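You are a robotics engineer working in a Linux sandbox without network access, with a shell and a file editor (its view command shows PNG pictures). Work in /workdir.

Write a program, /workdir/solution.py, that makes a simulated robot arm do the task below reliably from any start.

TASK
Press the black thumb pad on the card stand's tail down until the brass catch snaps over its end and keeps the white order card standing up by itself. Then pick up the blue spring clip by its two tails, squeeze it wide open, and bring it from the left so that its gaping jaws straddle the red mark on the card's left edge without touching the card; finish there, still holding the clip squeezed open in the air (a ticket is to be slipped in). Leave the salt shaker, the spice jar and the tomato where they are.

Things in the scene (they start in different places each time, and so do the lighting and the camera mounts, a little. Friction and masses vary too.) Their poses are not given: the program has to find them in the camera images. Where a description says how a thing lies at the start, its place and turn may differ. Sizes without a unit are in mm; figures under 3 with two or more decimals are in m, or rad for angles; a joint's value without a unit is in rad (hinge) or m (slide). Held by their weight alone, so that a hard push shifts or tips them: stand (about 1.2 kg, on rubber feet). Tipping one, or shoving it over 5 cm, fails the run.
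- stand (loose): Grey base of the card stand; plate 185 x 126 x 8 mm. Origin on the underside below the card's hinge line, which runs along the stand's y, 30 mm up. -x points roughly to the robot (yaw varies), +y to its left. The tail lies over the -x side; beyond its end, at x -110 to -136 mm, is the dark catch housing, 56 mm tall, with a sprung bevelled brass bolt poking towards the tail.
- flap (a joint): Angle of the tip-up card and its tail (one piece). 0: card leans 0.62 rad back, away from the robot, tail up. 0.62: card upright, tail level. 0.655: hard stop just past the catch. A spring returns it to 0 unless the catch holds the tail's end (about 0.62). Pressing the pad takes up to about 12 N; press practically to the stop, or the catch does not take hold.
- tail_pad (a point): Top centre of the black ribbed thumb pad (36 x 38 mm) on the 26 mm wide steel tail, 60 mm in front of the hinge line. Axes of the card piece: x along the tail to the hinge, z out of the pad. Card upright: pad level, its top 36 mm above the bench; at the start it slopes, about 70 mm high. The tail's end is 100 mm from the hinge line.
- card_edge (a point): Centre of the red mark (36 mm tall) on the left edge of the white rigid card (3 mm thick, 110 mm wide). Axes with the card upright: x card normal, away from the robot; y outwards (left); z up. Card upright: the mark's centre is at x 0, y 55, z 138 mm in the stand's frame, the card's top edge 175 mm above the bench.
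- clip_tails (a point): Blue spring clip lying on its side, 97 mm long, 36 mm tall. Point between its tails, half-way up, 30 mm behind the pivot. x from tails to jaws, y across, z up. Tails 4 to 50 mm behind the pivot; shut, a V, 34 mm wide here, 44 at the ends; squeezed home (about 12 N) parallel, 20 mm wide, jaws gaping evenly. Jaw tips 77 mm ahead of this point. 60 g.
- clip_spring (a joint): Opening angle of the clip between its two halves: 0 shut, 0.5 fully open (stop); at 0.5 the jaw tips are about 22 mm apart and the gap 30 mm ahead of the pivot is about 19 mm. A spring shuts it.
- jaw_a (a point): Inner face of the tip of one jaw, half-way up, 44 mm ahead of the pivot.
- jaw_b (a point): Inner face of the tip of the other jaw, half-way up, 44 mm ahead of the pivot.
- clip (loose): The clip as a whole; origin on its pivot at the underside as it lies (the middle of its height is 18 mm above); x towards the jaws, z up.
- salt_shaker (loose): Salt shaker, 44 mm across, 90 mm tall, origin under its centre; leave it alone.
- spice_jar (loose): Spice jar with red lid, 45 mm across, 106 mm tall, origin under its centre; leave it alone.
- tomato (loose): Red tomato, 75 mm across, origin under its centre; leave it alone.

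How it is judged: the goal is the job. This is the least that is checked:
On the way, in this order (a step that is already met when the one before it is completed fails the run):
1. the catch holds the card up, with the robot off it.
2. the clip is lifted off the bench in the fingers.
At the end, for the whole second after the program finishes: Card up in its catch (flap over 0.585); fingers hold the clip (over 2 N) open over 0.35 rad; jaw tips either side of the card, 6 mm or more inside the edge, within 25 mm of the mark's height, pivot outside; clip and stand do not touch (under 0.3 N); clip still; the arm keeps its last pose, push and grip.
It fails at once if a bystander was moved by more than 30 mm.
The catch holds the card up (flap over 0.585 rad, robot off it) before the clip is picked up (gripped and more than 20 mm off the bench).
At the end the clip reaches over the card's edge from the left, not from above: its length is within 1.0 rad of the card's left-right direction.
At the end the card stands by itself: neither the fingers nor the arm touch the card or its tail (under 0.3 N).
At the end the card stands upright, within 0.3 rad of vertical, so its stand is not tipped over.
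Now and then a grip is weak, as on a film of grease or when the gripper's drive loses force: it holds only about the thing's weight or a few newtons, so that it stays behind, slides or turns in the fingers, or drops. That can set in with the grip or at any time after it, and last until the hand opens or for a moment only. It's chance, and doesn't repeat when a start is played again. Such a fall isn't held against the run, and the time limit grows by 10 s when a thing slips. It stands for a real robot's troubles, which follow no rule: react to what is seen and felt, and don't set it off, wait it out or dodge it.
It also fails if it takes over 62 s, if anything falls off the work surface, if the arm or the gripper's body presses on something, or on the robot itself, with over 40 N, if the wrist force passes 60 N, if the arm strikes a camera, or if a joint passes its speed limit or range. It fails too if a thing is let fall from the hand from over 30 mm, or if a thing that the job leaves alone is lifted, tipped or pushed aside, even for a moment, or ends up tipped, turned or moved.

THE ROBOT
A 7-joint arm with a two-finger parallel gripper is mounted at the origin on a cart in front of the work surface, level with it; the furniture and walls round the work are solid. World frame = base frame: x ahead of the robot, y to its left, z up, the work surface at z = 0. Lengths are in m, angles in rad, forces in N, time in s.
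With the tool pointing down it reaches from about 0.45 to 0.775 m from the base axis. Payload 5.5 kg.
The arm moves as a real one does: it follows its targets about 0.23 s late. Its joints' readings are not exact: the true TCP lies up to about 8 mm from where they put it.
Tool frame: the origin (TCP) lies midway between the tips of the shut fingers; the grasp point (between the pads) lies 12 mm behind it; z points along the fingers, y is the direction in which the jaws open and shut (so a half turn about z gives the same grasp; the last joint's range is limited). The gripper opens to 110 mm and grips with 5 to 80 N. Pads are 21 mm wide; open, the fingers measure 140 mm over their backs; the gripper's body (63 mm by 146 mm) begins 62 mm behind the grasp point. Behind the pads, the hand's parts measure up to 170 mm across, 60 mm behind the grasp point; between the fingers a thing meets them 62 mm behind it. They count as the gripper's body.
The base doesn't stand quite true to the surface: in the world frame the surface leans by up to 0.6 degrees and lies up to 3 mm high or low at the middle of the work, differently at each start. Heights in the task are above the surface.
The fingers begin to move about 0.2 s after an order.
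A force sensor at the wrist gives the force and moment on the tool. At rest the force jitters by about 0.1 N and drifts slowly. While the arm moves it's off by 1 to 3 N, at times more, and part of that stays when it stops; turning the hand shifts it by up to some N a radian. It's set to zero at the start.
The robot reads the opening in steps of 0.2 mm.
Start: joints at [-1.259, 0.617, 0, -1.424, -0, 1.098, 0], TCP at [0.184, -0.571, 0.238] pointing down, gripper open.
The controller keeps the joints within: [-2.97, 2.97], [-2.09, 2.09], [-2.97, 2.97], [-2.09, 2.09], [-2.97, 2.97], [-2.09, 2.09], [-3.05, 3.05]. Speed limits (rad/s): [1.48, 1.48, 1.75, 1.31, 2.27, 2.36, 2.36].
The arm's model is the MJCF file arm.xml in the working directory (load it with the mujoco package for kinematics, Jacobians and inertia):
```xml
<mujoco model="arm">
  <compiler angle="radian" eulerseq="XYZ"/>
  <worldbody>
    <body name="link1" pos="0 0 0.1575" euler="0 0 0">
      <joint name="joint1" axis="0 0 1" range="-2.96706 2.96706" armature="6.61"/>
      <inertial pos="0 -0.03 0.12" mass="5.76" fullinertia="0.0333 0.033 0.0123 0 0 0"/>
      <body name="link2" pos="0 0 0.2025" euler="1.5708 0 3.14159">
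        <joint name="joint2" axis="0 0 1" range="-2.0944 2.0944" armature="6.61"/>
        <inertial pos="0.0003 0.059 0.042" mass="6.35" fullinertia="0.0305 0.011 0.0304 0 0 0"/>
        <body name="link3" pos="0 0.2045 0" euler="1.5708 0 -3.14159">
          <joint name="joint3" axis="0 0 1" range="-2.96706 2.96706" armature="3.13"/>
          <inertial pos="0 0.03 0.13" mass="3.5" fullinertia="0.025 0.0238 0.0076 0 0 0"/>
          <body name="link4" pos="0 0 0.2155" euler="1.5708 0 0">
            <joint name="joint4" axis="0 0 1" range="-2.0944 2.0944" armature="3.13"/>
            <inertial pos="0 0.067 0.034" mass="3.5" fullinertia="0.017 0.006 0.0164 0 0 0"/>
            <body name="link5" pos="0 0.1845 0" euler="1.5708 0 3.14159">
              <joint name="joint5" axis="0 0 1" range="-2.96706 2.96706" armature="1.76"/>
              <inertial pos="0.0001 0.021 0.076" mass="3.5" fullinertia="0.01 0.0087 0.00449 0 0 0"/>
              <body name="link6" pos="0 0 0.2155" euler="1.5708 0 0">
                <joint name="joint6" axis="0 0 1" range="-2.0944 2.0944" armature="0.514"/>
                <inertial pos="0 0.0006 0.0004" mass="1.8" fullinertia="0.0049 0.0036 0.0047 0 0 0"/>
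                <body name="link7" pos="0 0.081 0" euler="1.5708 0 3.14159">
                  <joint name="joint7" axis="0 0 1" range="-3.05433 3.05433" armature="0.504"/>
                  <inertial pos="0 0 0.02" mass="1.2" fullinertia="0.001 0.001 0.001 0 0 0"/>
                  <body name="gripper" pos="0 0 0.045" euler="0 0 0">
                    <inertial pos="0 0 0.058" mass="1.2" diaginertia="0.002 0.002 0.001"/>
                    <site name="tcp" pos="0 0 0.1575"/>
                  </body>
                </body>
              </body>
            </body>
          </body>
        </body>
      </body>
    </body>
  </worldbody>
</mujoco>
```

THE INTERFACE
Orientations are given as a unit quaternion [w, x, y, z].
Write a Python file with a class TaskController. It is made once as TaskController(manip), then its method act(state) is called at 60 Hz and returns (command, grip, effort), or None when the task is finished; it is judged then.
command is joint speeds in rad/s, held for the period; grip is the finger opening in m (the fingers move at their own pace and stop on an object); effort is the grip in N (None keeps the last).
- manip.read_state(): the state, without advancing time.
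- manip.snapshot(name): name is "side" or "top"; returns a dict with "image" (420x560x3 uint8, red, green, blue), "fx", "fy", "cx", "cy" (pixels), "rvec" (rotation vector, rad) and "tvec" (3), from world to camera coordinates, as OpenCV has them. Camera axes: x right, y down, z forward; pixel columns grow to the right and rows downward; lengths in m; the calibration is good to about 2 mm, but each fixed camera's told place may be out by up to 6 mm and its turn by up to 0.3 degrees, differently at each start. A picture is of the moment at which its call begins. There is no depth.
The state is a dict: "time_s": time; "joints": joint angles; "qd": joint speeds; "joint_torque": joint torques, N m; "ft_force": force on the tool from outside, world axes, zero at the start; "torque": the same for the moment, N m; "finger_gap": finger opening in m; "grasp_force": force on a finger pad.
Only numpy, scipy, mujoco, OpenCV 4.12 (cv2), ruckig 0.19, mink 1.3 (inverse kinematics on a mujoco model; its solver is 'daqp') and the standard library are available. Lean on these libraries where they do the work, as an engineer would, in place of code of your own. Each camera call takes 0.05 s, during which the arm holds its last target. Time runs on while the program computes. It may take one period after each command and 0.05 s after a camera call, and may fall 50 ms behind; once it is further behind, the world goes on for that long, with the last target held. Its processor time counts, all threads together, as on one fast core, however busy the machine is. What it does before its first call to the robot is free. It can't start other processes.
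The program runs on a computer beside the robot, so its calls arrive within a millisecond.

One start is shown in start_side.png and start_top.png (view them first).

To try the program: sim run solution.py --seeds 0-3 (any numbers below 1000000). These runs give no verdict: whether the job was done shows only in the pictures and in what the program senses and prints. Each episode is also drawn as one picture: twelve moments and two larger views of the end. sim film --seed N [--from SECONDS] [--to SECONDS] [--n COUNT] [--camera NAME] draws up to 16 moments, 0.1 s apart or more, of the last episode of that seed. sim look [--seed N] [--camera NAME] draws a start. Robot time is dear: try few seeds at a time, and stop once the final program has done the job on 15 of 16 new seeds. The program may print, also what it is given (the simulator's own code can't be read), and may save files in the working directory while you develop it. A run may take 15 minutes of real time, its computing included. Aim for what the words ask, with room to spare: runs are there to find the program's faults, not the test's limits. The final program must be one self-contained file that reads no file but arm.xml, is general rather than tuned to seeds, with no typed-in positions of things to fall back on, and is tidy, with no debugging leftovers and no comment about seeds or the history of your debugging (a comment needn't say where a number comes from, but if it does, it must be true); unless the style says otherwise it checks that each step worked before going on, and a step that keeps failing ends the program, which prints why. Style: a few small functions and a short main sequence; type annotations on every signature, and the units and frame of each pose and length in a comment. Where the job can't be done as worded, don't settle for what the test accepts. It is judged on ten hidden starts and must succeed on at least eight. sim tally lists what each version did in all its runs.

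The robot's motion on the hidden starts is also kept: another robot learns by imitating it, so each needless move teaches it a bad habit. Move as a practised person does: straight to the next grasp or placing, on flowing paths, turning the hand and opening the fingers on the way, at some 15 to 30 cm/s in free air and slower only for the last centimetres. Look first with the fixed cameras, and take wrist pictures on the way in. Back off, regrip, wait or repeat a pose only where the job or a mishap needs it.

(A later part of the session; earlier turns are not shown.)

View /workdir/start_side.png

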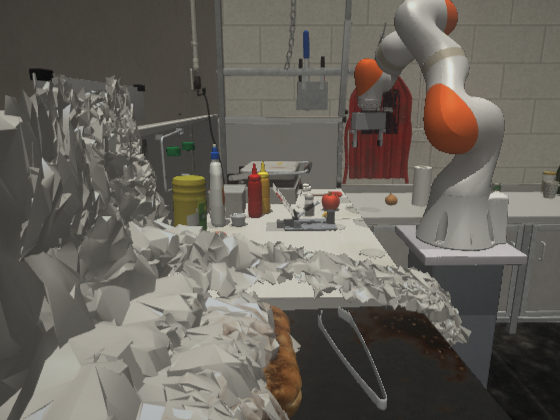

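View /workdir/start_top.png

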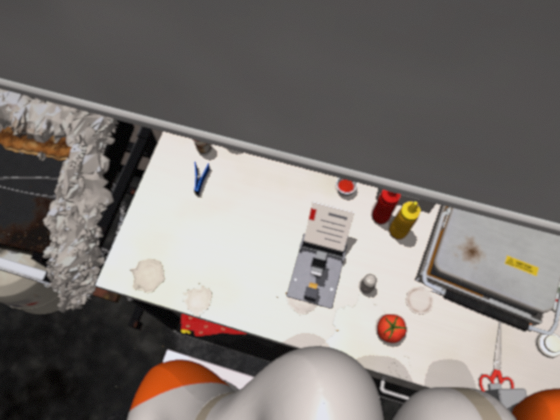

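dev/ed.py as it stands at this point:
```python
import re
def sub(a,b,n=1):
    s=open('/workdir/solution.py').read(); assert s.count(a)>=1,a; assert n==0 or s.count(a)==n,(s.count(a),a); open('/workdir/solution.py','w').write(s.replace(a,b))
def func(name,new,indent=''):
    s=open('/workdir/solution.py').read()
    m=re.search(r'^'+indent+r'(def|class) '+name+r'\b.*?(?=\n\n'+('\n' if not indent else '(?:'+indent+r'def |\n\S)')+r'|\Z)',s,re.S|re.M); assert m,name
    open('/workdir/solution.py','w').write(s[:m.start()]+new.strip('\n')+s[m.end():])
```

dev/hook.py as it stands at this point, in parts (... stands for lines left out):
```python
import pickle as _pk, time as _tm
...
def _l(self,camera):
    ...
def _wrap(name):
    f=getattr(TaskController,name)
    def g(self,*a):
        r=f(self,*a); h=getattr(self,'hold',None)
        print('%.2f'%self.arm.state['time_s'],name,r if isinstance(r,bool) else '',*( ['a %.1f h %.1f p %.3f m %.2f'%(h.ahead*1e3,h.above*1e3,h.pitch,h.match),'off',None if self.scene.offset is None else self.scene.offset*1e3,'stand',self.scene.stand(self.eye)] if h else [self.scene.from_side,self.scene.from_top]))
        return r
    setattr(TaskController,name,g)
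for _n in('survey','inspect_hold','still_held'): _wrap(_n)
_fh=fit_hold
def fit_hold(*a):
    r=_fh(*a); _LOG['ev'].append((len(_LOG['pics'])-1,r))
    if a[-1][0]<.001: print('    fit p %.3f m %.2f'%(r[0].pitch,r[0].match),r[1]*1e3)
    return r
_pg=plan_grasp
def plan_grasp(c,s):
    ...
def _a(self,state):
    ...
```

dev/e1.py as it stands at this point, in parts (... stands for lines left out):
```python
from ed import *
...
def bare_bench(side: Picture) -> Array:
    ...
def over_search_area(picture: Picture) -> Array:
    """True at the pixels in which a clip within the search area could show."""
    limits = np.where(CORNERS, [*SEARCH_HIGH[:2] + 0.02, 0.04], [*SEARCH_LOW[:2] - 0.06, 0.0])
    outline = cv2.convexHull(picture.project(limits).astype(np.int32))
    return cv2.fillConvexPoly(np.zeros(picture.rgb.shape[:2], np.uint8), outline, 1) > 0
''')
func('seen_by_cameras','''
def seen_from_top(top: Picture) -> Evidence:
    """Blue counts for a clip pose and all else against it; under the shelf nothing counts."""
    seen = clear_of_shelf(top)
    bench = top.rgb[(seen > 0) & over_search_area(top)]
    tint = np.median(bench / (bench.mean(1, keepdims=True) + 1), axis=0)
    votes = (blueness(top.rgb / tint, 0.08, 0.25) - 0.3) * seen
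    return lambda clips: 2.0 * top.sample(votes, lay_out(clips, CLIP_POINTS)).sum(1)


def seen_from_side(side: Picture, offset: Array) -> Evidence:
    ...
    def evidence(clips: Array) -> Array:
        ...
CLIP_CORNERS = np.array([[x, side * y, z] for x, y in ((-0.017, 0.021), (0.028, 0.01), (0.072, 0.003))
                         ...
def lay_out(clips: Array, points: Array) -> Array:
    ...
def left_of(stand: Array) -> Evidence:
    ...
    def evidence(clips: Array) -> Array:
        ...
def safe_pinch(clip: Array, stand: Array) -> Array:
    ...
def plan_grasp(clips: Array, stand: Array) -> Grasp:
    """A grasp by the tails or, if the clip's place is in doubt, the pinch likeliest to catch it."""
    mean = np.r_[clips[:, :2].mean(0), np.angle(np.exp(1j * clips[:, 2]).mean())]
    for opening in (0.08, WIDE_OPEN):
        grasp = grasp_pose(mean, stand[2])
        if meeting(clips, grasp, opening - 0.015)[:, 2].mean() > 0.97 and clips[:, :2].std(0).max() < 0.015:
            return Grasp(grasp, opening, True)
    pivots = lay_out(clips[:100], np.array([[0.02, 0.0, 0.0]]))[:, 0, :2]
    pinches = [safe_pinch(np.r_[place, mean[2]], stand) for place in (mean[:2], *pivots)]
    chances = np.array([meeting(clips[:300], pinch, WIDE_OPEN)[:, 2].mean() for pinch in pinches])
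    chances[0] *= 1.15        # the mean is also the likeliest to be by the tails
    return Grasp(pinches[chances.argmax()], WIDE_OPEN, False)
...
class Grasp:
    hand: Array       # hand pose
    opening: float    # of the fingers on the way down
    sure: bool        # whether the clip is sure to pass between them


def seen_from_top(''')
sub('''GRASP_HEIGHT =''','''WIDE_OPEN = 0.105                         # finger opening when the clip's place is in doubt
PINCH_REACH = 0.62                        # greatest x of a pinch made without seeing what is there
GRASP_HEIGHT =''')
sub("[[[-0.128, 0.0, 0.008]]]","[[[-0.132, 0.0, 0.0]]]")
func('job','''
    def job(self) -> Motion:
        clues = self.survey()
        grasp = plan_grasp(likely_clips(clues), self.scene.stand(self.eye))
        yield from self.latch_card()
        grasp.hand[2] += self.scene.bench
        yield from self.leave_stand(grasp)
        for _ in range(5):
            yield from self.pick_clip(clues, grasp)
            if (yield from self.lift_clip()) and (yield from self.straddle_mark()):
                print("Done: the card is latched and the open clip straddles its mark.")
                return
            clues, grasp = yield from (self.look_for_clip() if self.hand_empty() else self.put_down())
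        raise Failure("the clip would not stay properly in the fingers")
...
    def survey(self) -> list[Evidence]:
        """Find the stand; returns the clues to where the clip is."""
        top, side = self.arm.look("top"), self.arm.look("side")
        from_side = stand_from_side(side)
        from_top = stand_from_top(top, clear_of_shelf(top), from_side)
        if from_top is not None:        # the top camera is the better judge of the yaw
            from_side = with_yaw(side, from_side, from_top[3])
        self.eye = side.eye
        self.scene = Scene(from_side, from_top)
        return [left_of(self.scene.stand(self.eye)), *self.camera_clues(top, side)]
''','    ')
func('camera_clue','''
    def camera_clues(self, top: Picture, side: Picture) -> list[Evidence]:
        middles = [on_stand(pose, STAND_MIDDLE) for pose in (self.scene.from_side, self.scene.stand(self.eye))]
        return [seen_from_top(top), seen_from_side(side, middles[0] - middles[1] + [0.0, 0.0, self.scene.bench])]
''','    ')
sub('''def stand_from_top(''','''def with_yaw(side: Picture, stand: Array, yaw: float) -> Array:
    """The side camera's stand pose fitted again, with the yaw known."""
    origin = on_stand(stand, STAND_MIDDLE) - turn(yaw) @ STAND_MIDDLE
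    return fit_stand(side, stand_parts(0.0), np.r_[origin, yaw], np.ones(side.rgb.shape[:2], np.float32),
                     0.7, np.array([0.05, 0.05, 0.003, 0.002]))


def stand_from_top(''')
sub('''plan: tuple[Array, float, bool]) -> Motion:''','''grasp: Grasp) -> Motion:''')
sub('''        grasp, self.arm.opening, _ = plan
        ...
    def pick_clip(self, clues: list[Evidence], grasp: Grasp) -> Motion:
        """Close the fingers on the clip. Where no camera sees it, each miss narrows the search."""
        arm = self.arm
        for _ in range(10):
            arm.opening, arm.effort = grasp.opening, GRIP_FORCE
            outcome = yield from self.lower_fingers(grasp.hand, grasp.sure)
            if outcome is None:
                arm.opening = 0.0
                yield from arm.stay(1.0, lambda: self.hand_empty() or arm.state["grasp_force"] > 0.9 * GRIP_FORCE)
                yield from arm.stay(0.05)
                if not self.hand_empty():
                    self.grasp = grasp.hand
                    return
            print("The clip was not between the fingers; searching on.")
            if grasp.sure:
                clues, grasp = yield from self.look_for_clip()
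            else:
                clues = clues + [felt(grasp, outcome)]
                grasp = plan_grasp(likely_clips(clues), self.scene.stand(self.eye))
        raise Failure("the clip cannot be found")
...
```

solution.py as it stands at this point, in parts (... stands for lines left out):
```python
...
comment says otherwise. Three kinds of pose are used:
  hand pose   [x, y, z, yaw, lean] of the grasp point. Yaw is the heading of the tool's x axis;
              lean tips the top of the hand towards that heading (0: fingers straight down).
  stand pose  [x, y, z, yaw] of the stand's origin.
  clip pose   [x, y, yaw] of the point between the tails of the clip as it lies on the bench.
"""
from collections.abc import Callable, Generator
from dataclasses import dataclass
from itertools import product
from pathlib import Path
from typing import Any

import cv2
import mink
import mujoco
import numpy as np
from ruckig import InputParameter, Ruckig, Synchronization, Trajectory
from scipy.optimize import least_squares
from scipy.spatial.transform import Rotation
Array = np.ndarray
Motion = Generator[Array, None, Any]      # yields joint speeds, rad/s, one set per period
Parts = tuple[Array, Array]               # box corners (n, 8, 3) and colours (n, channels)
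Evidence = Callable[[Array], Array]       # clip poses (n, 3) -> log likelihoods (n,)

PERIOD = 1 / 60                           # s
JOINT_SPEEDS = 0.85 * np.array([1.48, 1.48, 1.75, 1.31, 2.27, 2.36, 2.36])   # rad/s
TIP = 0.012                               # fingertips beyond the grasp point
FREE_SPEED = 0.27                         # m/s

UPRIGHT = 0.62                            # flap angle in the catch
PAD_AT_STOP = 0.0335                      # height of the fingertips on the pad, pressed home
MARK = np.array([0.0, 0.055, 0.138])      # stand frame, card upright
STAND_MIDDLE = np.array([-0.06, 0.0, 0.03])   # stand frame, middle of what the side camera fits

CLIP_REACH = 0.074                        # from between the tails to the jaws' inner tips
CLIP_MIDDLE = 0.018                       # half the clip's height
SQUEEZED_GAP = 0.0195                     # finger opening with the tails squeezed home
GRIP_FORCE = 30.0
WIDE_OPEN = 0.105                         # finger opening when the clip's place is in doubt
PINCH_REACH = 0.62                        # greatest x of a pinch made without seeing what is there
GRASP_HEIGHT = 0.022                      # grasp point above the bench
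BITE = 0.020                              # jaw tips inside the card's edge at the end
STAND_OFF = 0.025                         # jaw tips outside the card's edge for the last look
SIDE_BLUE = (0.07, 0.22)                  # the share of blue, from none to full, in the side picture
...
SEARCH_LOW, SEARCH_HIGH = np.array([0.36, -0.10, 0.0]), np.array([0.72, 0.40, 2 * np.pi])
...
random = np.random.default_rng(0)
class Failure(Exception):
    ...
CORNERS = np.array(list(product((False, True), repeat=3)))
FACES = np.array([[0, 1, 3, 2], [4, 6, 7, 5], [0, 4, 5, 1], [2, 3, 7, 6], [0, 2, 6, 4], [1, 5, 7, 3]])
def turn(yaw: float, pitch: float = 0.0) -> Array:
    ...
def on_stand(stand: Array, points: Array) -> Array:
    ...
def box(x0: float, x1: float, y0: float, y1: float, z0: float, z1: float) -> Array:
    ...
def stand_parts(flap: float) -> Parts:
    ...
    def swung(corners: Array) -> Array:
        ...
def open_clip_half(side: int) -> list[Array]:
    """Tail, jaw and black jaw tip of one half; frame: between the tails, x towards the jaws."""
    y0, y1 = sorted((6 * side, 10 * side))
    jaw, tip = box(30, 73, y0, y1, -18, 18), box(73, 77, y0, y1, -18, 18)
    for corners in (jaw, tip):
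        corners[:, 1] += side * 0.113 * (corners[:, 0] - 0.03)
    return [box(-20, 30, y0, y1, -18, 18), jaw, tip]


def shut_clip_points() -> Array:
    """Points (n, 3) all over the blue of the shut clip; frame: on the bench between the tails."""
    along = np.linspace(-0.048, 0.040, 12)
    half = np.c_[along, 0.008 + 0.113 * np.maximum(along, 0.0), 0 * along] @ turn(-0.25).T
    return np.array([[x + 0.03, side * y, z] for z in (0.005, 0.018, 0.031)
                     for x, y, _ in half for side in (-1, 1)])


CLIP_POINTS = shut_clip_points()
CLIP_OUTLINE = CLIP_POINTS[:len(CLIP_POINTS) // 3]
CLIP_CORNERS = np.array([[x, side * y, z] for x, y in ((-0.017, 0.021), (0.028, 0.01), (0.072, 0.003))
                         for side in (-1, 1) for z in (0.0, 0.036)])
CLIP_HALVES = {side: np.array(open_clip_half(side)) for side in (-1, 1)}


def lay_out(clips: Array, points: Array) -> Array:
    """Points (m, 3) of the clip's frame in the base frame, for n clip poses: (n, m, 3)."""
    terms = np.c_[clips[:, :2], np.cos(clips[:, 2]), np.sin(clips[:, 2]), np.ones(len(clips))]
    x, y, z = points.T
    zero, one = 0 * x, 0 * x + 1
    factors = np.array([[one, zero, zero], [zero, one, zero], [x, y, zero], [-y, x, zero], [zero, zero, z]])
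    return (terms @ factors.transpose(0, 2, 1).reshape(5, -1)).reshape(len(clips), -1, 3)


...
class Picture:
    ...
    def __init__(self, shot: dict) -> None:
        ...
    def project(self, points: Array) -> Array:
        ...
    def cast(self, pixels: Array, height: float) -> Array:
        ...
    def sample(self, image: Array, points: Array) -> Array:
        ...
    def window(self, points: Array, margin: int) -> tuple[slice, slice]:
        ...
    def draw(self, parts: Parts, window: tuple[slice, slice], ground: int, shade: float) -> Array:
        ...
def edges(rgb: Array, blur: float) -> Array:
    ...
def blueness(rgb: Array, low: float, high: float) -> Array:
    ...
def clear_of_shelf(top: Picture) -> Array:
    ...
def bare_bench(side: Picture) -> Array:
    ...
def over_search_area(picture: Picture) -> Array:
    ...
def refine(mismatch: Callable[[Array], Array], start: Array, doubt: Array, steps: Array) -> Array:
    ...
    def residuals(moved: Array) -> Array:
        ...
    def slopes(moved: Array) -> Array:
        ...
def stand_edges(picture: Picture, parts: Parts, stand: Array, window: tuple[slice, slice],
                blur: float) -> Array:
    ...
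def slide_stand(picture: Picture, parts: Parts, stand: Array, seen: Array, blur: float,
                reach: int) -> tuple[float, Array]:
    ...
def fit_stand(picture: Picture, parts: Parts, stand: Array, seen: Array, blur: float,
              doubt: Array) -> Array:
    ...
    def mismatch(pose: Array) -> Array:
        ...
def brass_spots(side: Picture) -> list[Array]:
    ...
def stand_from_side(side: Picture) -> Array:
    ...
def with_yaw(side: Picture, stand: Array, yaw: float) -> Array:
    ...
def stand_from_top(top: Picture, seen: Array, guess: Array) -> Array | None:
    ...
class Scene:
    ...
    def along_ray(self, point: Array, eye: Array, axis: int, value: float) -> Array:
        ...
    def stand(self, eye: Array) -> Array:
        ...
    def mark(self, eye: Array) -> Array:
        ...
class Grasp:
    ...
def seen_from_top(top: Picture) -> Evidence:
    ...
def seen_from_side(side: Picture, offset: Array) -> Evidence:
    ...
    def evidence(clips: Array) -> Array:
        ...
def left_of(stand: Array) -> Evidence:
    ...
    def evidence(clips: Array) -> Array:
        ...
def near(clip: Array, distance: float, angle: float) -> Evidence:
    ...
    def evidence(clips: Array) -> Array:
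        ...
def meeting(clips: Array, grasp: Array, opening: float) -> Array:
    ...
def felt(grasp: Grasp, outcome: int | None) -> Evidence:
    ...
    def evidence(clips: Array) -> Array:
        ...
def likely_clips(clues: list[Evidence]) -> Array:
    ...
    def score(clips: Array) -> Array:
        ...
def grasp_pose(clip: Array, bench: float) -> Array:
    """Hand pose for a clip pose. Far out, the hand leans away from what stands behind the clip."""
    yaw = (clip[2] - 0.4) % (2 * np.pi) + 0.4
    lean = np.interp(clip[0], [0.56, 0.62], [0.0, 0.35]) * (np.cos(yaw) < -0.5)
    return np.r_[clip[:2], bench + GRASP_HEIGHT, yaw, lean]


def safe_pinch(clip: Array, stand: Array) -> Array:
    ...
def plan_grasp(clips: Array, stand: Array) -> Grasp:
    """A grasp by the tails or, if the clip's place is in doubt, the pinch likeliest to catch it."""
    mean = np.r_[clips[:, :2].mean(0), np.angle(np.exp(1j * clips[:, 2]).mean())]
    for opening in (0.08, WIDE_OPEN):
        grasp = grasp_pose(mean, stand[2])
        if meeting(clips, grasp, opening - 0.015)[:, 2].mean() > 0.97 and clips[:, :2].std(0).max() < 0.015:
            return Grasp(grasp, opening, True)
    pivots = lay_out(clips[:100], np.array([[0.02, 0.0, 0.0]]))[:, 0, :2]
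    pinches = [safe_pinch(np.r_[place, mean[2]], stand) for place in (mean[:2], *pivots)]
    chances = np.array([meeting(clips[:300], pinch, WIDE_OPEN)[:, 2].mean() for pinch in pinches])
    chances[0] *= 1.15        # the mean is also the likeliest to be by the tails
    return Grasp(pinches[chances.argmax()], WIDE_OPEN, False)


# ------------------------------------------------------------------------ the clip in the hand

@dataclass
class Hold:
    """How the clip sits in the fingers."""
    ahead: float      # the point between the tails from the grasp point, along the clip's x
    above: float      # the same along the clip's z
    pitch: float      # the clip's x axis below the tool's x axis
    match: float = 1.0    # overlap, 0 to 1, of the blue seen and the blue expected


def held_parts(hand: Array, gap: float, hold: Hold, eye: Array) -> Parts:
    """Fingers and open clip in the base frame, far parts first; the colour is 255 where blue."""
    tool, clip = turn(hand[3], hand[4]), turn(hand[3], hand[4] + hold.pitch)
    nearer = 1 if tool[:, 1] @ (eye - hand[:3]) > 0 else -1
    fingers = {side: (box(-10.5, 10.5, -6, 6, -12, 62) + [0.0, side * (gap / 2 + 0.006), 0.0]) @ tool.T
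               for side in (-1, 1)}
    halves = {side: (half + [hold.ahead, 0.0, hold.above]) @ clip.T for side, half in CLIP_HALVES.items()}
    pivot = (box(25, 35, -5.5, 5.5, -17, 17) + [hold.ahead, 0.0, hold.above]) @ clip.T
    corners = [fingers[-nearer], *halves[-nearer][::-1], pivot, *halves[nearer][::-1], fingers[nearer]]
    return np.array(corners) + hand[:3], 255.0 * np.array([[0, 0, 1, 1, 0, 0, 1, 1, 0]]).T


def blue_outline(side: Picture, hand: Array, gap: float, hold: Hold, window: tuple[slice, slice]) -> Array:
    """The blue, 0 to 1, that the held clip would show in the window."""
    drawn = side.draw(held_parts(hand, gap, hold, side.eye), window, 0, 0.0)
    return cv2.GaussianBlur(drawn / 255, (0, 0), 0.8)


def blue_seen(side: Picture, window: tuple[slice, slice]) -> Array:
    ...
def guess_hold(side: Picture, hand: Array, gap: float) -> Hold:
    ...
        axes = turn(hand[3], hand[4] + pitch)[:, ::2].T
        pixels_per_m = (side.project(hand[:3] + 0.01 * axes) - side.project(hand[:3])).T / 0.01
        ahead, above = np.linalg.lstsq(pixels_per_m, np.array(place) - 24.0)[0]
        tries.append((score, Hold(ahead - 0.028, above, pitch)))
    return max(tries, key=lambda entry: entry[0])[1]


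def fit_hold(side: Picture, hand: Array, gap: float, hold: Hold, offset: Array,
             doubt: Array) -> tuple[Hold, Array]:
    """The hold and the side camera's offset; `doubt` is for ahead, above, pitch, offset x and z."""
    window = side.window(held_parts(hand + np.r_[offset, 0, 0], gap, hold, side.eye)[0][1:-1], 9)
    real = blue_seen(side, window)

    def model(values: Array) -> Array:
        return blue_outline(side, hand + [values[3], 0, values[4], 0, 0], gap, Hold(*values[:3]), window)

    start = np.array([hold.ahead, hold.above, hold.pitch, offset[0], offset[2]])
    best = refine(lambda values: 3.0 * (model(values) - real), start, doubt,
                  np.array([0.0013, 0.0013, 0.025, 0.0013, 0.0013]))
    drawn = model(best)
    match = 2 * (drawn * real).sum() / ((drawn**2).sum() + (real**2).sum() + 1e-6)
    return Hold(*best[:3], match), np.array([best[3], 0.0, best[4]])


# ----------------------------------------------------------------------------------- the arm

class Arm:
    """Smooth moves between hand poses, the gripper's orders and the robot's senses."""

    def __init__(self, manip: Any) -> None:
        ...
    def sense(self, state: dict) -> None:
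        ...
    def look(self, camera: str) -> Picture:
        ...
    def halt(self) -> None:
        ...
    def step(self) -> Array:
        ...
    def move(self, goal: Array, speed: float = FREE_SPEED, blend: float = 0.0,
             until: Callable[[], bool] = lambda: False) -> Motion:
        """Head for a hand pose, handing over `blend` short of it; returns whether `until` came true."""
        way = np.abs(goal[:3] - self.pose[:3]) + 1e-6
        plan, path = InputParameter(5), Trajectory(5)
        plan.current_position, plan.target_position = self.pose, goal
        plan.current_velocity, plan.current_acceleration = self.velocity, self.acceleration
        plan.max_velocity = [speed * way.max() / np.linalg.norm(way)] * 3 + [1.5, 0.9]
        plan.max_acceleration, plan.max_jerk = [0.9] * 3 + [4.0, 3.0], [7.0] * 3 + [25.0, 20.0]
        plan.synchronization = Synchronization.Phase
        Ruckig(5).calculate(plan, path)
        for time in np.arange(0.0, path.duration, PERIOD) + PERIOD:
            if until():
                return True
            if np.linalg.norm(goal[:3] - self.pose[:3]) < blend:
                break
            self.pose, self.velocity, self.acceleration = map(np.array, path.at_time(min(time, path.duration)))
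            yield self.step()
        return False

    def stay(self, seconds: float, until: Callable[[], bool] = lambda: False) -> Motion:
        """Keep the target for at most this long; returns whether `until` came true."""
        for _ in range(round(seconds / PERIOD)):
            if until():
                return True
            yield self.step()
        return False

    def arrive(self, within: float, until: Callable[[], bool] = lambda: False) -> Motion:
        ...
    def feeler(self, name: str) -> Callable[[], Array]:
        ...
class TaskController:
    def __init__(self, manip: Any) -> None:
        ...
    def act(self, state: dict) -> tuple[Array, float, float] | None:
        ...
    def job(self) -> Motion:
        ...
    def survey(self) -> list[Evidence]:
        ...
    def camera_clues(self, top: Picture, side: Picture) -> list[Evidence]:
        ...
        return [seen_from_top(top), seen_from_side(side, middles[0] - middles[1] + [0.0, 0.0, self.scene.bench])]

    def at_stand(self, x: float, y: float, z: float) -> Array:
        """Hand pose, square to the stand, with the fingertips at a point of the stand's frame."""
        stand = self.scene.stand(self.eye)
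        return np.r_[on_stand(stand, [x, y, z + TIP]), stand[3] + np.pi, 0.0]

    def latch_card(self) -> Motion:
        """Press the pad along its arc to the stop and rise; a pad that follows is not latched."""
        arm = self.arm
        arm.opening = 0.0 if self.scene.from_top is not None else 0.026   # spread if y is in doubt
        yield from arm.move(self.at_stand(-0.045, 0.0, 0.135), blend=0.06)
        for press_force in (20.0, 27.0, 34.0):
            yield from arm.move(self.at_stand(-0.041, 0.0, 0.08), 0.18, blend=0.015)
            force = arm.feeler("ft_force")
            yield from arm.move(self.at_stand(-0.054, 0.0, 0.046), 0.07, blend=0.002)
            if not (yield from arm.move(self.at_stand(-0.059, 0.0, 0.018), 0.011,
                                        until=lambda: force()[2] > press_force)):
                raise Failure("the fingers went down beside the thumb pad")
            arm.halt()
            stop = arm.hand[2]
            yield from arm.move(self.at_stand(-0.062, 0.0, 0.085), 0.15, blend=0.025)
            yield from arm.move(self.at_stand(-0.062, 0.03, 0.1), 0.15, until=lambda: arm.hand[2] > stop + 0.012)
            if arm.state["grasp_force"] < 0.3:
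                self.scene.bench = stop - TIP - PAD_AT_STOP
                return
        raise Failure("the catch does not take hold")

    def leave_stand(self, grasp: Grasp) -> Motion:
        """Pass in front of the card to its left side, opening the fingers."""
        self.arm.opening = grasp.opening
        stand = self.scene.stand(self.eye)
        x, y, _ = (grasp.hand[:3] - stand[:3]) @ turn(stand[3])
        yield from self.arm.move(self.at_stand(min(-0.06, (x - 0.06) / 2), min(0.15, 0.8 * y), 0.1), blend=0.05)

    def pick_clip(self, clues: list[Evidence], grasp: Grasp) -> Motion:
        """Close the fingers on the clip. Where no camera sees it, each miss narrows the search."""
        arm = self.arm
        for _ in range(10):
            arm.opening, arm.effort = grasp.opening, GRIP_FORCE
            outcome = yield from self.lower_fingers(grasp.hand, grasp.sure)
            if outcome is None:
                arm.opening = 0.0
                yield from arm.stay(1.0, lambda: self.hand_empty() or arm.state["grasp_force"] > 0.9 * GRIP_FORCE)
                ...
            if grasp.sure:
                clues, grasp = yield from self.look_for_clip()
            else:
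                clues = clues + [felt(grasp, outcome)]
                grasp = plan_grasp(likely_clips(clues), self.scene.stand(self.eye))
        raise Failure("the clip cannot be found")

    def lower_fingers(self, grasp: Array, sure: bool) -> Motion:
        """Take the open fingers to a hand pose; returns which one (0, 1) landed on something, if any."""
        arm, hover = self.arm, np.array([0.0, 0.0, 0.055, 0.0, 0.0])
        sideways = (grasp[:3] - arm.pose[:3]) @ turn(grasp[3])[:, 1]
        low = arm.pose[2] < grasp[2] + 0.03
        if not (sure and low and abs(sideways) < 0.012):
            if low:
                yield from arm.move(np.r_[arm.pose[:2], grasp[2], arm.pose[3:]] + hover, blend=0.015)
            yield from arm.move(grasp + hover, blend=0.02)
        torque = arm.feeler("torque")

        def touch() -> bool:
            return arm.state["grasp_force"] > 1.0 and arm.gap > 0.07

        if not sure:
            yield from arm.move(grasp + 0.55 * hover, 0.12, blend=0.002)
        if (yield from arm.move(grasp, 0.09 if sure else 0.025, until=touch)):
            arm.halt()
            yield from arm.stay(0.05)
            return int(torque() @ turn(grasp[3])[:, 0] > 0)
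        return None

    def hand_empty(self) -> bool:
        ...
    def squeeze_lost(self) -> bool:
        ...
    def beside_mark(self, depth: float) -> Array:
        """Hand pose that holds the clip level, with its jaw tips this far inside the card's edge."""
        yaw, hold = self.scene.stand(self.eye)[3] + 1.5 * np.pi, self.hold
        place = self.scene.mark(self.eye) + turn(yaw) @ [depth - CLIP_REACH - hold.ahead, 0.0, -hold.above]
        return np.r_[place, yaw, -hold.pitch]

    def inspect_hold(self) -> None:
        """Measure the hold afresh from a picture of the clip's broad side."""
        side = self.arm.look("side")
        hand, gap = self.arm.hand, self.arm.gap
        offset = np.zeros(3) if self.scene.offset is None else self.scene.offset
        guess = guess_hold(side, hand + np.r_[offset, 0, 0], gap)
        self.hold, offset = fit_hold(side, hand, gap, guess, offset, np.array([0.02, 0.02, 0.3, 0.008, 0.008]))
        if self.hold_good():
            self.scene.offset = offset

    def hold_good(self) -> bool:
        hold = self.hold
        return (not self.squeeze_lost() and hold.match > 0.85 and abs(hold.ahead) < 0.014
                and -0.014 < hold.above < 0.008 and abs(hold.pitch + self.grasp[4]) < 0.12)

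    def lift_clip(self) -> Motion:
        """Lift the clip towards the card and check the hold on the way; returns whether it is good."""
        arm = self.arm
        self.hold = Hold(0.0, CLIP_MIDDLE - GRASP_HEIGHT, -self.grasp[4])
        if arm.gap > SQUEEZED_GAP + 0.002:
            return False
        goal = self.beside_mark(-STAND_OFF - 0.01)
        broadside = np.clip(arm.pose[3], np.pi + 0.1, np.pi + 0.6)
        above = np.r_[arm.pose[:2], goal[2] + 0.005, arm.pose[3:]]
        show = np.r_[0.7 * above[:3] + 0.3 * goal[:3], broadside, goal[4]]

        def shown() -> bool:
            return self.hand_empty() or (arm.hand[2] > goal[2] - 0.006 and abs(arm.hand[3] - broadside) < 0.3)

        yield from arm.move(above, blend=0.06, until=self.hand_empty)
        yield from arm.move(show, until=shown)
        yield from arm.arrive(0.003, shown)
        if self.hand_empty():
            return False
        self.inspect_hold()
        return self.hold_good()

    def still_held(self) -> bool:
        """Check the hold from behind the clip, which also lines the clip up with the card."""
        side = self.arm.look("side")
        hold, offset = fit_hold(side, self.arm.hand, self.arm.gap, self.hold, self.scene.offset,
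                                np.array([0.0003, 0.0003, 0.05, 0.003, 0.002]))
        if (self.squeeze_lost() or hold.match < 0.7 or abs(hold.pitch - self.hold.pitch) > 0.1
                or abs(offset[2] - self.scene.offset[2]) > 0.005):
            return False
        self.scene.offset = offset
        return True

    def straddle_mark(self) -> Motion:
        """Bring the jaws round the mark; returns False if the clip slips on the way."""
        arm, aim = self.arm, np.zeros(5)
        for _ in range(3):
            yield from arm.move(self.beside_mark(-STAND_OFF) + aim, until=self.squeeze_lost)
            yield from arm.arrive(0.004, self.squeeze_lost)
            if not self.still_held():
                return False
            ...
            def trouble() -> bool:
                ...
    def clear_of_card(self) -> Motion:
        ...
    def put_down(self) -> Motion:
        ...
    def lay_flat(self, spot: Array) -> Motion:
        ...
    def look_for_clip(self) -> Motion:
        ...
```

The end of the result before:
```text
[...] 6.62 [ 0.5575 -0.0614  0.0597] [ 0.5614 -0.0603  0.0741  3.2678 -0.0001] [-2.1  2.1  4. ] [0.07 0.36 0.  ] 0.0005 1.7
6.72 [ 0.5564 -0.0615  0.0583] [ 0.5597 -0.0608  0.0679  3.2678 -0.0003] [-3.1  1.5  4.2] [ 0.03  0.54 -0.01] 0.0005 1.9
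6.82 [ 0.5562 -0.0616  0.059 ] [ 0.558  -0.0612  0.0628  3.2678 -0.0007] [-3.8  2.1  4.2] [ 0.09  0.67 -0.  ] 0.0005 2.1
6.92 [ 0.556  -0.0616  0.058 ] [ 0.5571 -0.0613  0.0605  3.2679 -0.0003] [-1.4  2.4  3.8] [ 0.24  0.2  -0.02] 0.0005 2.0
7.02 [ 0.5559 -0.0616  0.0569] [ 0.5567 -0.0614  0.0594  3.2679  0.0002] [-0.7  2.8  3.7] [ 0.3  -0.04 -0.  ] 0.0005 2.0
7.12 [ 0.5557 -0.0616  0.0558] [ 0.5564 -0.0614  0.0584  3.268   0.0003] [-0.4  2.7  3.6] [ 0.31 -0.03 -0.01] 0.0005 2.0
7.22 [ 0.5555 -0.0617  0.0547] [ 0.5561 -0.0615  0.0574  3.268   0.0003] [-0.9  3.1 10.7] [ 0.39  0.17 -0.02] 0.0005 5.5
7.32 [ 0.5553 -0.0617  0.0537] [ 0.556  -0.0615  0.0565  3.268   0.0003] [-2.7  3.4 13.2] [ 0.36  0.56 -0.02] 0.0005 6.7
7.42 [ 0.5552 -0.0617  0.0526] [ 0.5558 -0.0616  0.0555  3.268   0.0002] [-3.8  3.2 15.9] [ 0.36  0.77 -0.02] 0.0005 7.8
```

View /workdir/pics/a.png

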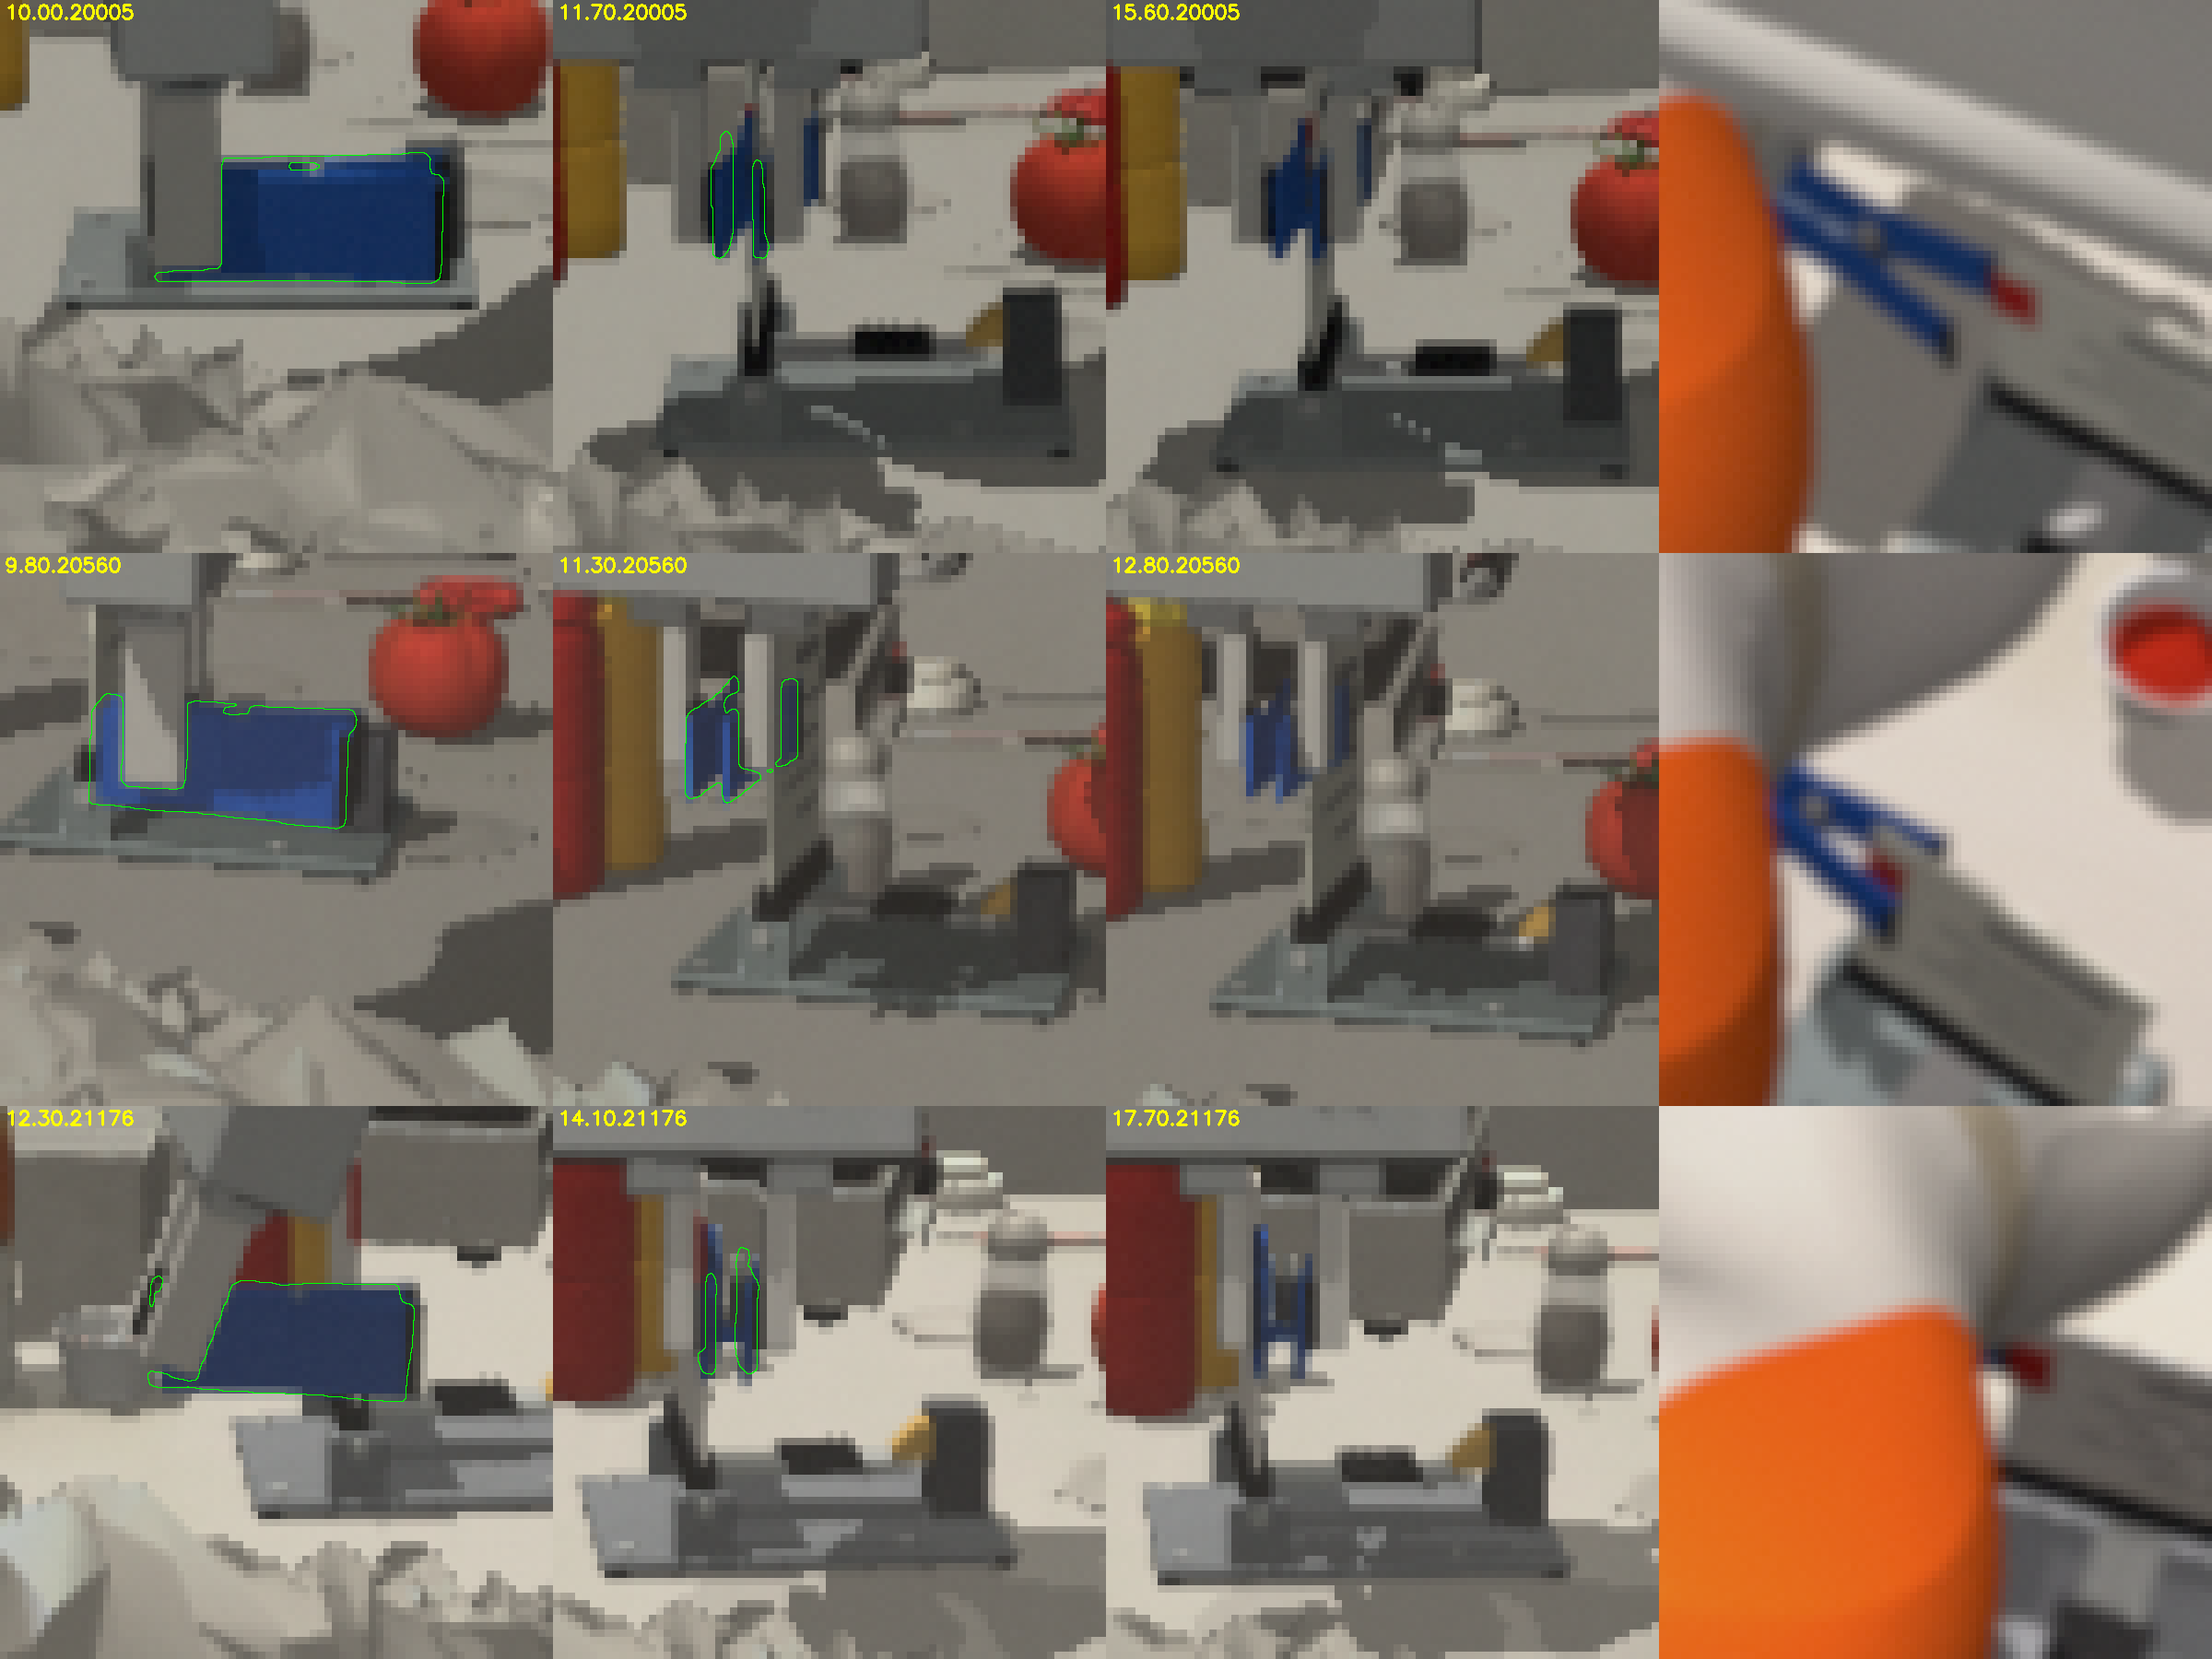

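```bash
cd /workdir/dev; export OMP_NUM_THREADS=1 OPENBLAS_NUM_THREADS=1; cat > e3.py <<'E'
from ed import *
sub('''    match: float = 1.0    # overlap''','''    skew: float = 0.0     # the clip's x axis to the left of the tool's x axis
    match: float = 1.0    # overlap''')
func('held_parts','''
def held_parts(hand: Array, gap: float, hold: Hold, eye: Array) -> Parts:
    """Fingers and open clip in the base frame, far parts first; the colour is 255 where blue."""
    tool, clip = turn(hand[3], hand[4]), turn(hand[3] + hold.skew, hand[4] + hold.pitch)
    nearer = 1 if tool[:, 1] @ (eye - hand[:3]) > 0 else -1
    far_finger, near_finger = (FINGER + [0.0, side * (gap / 2 + 0.006), 0.0] for side in (-nearer, nearer))
    pieces = np.concatenate([CLIP_HALVES[-nearer], CLIP_PIVOT, CLIP_HALVES[nearer]])
    pieces = (pieces + [hold.ahead, 0.0, hold.above]) @ clip.T
    corners = np.array([far_finger @ tool.T, *pieces, near_finger @ tool.T])
    return corners + hand[:3], 255.0 * np.array([[0, 0, 1, 1, 1, 0, 1, 0, 1, 1, 0]]).T
''')
sub('''Tail, jaw and black jaw tip of one half''','''Black jaw tip, jaw and tail of one half''')
sub("return [box(-20, 30, y0, y1, -18, 18), jaw, tip]","return [tip, jaw, box(-20, 30, y0, y1, -18, 18)]")
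sub('''for side in (-1, 1)}


def lay_out''','''for side in (-1, 1)}
CLIP_PIVOT = np.array([box(25, 35, -6, 6, *z) for z in ((-17, -13), (-13, 13), (13, 17))])   # lug, spring, lug
FINGER = box(-10.5, 10.5, -6, 6, -12, 62)     # about the middle of its pad, z towards the wrist


def lay_out''')
func('fit_hold','''
def fit_hold(side: Picture, hand: Array, gap: float, hold: Hold, offset: Array,
             doubt: Array) -> tuple[Hold, Array]:
    """The hold and the side camera's offset; `doubt` is for ahead, above, pitch, skew, offset x, z."""
    window = side.window(held_parts(hand + np.r_[offset, 0, 0], gap, hold, side.eye)[0][1:-1], 9)
    real = blue_seen(side, window)

    def model(values: Array) -> Array:
        return blue_outline(side, hand + [values[4], 0, values[5], 0, 0], gap, Hold(*values[:4]), window)

    start = np.array([hold.ahead, hold.above, hold.pitch, hold.skew, offset[0], offset[2]])
    best = refine(lambda values: 3.0 * (model(values) - real), start, doubt,
                  np.array([0.0013, 0.0013, 0.025, 0.02, 0.0013, 0.0013]))
    drawn = model(best)
    match = 2 * (drawn * real).sum() / ((drawn**2).sum() + (real**2).sum() + 1e-6)
    return Hold(*best[:4], match), np.array([best[4], 0.0, best[5]])
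''')
sub("np.array([0.02, 0.02, 0.3, 0.008, 0.008])","\n                                     np.array([0.02, 0.02, 0.3, 0.002, 0.008, 0.008])")
sub("guess, offset, \n","guess, offset,\n")
func('still_held','''
    def still_held(self) -> bool:
        """Check the hold from behind the clip, which also lines the clip up with the card."""
        side, before = self.arm.look("side"), self.hold
        doubt = np.array([0.0003, 0.0003, 0.04, 0.04, 0.003, 0.002])
        skews = (0.0,) if self.arm.gap < SQUEEZED_GAP + 0.0003 else (-0.06, 0.0, 0.06)
        hold, offset = max((fit_hold(side, self.arm.hand, self.arm.gap, replace(before, skew=skew),
                                     self.scene.offset, doubt) for skew in skews), key=lambda fit: fit[0].match)
        if (self.squeeze_lost() or hold.match < 0.7 or abs(hold.pitch - before.pitch) > 0.1
                or abs(offset[2] - self.scene.offset[2]) > 0.005):
            return False
        self.hold, self.scene.offset = replace(before, skew=hold.skew), offset
        return True
''','    ')
sub("import dataclass","import dataclass, replace")
sub("return np.r_[place, yaw, -hold.pitch]","return np.r_[place, yaw - hold.skew, -hold.pitch]")
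sub('''def seen_from_top(top: Picture) -> Evidence:''','''def seen_from_top(top: Picture, offset: Array) -> Evidence:''')
sub("lay_out(clips, CLIP_POINTS)).sum(1)","lay_out(clips, CLIP_POINTS) + offset).sum(1)")
func('camera_clues','''
    def camera_clues(self, top: Picture, side: Picture) -> list[Evidence]:
        """Each camera is taken to misplace the clip as it does the stand."""
        best = self.scene.stand(self.eye)
        offsets = [np.zeros(3) if pose is None else on_stand(pose, STAND_MIDDLE) - on_stand(best, STAND_MIDDLE)
                   for pose in (self.scene.from_top, self.scene.from_side)]
        return [seen_from_top(top, offsets[0] + [0.0, 0.0, best[2]]),
                seen_from_side(side, offsets[1] + [0.0, 0.0, best[2]])]
''','    ')
sub("    return np.r_[clip[:2], bench + GRASP_HEIGHT, yaw, lean]","    return np.r_[clip[:2] + GRASP_AHEAD * turn(yaw)[:2, 0], bench + GRASP_HEIGHT, yaw, lean]")
sub("GRASP_HEIGHT =","GRASP_AHEAD = 0.009                       # grasp point from between the tails; squeezing pushes the clip on\nGRASP_HEIGHT =")
sub("lay_out(clips[:100], np.array([[0.02, 0.0, 0.0]]))","lay_out(clips[:100], np.array([[0.012, 0.0, 0.0]]))")
sub('''             until: Callable[[], bool] = lambda: False) -> Motion:
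        """Head for a hand pose, handing over `blend` short of it; returns whether `until` came true."""
''','''             until: Callable[[], bool] = lambda: False, sinking: float = 0.0) -> Motion:
        """Head for a hand pose; returns whether `until` came true on the way.

        The next move takes over `blend` short of the goal, or at the goal with a downward speed
        of `sinking`, m/s.
        """
''')
sub('''        plan.current_velocity,''','''        plan.target_velocity = [0.0, 0.0, -sinking, 0.0, 0.0]
        plan.current_velocity,''')
func('latch_card','''
    def latch_card(self) -> Motion:
        """Press the pad to the stop and rise; a pad that follows the fingers up is not latched."""
        arm = self.arm
        arm.opening = 0.0 if self.scene.from_top is not None else 0.026   # spread if y is in doubt
        yield from arm.move(self.at_stand(-0.04, 0.0, 0.135), blend=0.065)
        for stop_force in (14.0, 24.0, 32.0):
            stop = yield from self.press_pad(stop_force)
            yield from arm.move(self.at_stand(-0.062, 0.0, 0.1), 0.2, until=lambda: arm.hand[2] > stop + 0.008)
            yield from arm.stay(0.3, lambda: arm.hand[2] > stop + 0.008)
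            if arm.state["grasp_force"] < 0.3:
                self.scene.bench = stop - TIP - PAD_AT_STOP
                return
        raise Failure("the catch does not take hold")

    def press_pad(self, stop_force: float) -> Motion:
        """Follow the pad's arc, through the bolt, to the stop; returns the grasp point's height there."""
        arm, bolt = self.arm, -np.inf
        yield from arm.move(self.at_stand(-0.039, 0.0, 0.085), 0.2, sinking=0.06)
        force = arm.feeler("ft_force")

        def home() -> bool:
            nonlocal bolt     # the height at which the tail met the bolt, 12 mm above the stop
            bolt = max(bolt, arm.hand[2]) if force()[2] > 8.0 else bolt
            return force()[2] > (stop_force if arm.hand[2] < bolt - 0.0085 else 32.0)

        if not ((yield from arm.move(self.at_stand(-0.058, 0.0, 0.046), 0.08, until=home, sinking=0.012))
                or (yield from arm.move(self.at_stand(-0.064, 0.0, 0.018), 0.013, until=home))):
            raise Failure("the fingers went down beside the thumb pad")
        arm.halt()
        return arm.hand[2]
''','    ')
sub("PAD_AT_STOP = 0.0335","PAD_AT_STOP = 0.0337")
sub('''                arm.opening = 0.0
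                yield from arm.stay(1.0, lambda: self.hand_empty() or arm.state["grasp_force"] > 0.9 * GRIP_FORCE)
                yield from arm.stay(0.05)
''','''                yield from self.squeeze()
''')
sub('''    def lower_fingers(''','''    def squeeze(self) -> Motion:
        """Close the fingers slowly enough for the clip to slide into line between them."""
        arm = self.arm
        while arm.opening > 0.0:
            arm.opening = max(arm.opening - (0.2 if arm.opening > 0.06 else 0.1) * PERIOD, 0.0)
            yield arm.step()
        yield from arm.stay(0.5, lambda: self.hand_empty() or arm.state["grasp_force"] > 0.9 * GRIP_FORCE)

    def lower_fingers(''')
sub("yield from arm.move(grasp + 0.55 * hover, 0.12, blend=0.002)","yield from arm.move(grasp + 0.5 * hover, 0.12, sinking=0.024)")
func('lift_clip','''
    def lift_clip(self) -> Motion:
        """Lift the clip towards the card and check the hold on the way; returns whether it is good."""
        arm = self.arm
        self.hold = Hold(0.0, CLIP_MIDDLE - GRASP_HEIGHT, -self.grasp[4])
        if arm.gap > SQUEEZED_GAP + 0.002:
            return False
        goal = self.beside_mark(-STAND_OFF - 0.01)
        if arm.pose[3] > np.pi + 0.9:         # it must first show its broad side to the camera
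            goal[3] = np.pi + 0.6

        def shown() -> bool:
            return self.hand_empty() or (arm.hand[2] > goal[2] - 0.005 and 0.3 < arm.hand[3] - np.pi < 1.2)

        yield from arm.move(np.r_[arm.pose[:2], goal[2], arm.pose[3:]], until=lambda: arm.pose[2] > 0.085)
        yield from arm.move(np.r_[0.75 * arm.pose[:2] + 0.25 * goal[:2], goal[2], arm.pose[3:]], blend=0.03)
        yield from arm.move(goal, until=shown)
        yield from arm.arrive(0.003, shown)
        if not self.hand_empty():
            self.inspect_hold()
        return self.hold_good()
''','    ')
sub('''        yield from arm.move(np.r_[arm.pose[:2], goal[2], arm.pose[3:]], until=lambda: arm.pose[2] > 0.085)
        yield from arm.move(np.r_[0.75 * arm.pose[:2] + 0.25 * goal[:2], goal[2], arm.pose[3:]], blend=0.03)
''','''        yield from arm.move(np.r_[arm.pose[:2], goal[2], arm.pose[3:]], blend=0.045)
''')
sub('''        Ruckig(5).calculate(plan, path)''','''        plan.max_velocity = [max(plan.max_velocity[0], sinking)] * 3 + [1.5, 0.9]
        Ruckig(5).calculate(plan, path)''')
sub('''        plan.max_velocity = [speed * way.max() / np.linalg.norm(way)] * 3 + [1.5, 0.9]
''','''        plan.max_velocity = [speed * way.max() / np.linalg.norm(way)] * 3 + [1.5, 0.9]
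''')
sub('''        plan.max_velocity = [max(plan.max_velocity[0], sinking)] * 3 + [1.5, 0.9]
''','')
E
python e3.py; sed -i "s/a %.1f h %.1f p %.3f m %.2f'%(h.ahead\*1e3,h.above\*1e3,h.pitch,h.match)/gap %.1f a %.1f h %.1f p %.3f s %.3f m %.2f'%(self.arm.gap*1e3,h.ahead*1e3,h.above*1e3,h.pitch,h.skew,h.match)/; s/fit p %.3f m %.2f'%(r\[0\].pitch,/fit s %.3f p %.3f m %.2f'%(r[0].skew,r[0].pitch,/" hook.py
cat > re1.py <<'E'
import sys,pickle,glob,time; sys.path.insert(0,'/workdir')
from solution import *; sys.modules['program']=sys.modules['solution']
np.set_printoptions(precision=1,suppress=True)
for f in sorted(glob.glob('/workdir/keep/r_*')):
    L=pickle.load(open(f,'rb')); i0,(h,off)=L['ev'][0]; h=Hold(h.ahead,h.above,h.pitch)
    for i,_ in L['ev'][1:]:
        cam,t,hand,gap,shot=L['pics'][i]; p=Picture(shot)
        for s in(-.06,0,.06):
            t0=time.process_time(); r,o=fit_hold(p,hand,gap,replace(h,skew=s),off,np.array([0.0003, 0.0003, 0.04, 0.04, 0.003, 0.002])); print(f[-9:-4],i,round(gap,4),'s %.3f dp %.3f m %.3f'%(r.skew,r.pitch-h.pitch,r.match),(o-off)*1e3,'%.2f'%(time.process_time()-t0))
E
python re1.py
```

```text
20005 3 0.0205 s -0.122 dp 0.014 m 0.963 [-2.6  0.   1.7] 0.13
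20005 3 0.0205 s -0.124 dp 0.007 m 0.963 [-2.6  0.   1.5] 0.13
20005 3 0.0205 s -0.119 dp 0.016 m 0.959 [-2.7  0.   1.7] 0.15
20005 4 0.0205 s -0.115 dp 0.015 m 0.938 [-2.4  0.   1.4] 0.10
20005 4 0.0205 s -0.115 dp 0.015 m 0.939 [-2.4  0.   1.5] 0.13
20005 4 0.0205 s -0.112 dp 0.013 m 0.935 [-2.3  0.   1.3] 0.14
20005 5 0.0205 s -0.120 dp 0.002 m 0.953 [-2.5  0.   0.8] 0.12
20005 5 0.0205 s -0.118 dp 0.018 m 0.952 [-2.6  0.   1.5] 0.12
20005 5 0.0205 s -0.120 dp 0.022 m 0.948 [-2.4  0.   1.4] 0.11
20560 3 0.0195 s 0.025 dp 0.015 m 0.964 [-2.8  0.   1.2] 0.10
20560 3 0.0195 s 0.028 dp 0.022 m 0.965 [-2.8  0.   1.3] 0.06
20560 3 0.0195 s 0.034 dp 0.024 m 0.966 [-2.9  0.   1.4] 0.08
20560 4 0.0195 s 0.025 dp 0.013 m 0.959 [-3.2  0.   1.3] 0.09
20560 4 0.0195 s 0.035 dp 0.019 m 0.960 [-3.1  0.   1.4] 0.09
20560 4 0.0195 s 0.042 dp 0.031 m 0.956 [-2.9  0.   1.3] 0.10
21176 3 0.0207 s -0.032 dp 0.052 m 0.811 [-1.5  0.   3. ] 0.07
21176 3 0.0207 s -0.014 dp 0.035 m 0.800 [-1.2  0.   2.9] 0.09
21176 3 0.0207 s 0.003 dp 0.038 m 0.802 [-0.9  0.   3.1] 0.09
21176 4 0.0207 s -0.063 dp 0.059 m 0.795 [-1.1  0.   3.1] 0.07
21176 4 0.0207 s -0.039 dp 0.030 m 0.775 [-1.   0.   2.2] 0.10
21176 4 0.0207 s -0.059 dp 0.037 m 0.787 [-1.3  0.   2.8] 0.12
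21176 5 0.0207 s -0.069 dp 0.077 m 0.801 [-1.2  0.   4.5] 0.08
21176 5 0.0207 s -0.072 dp 0.055 m 0.805 [-1.1  0.   3.6] 0.11
21176 5 0.0207 s -0.062 dp 0.061 m 0.789 [-1.2  0.   4.2] 0.10
```

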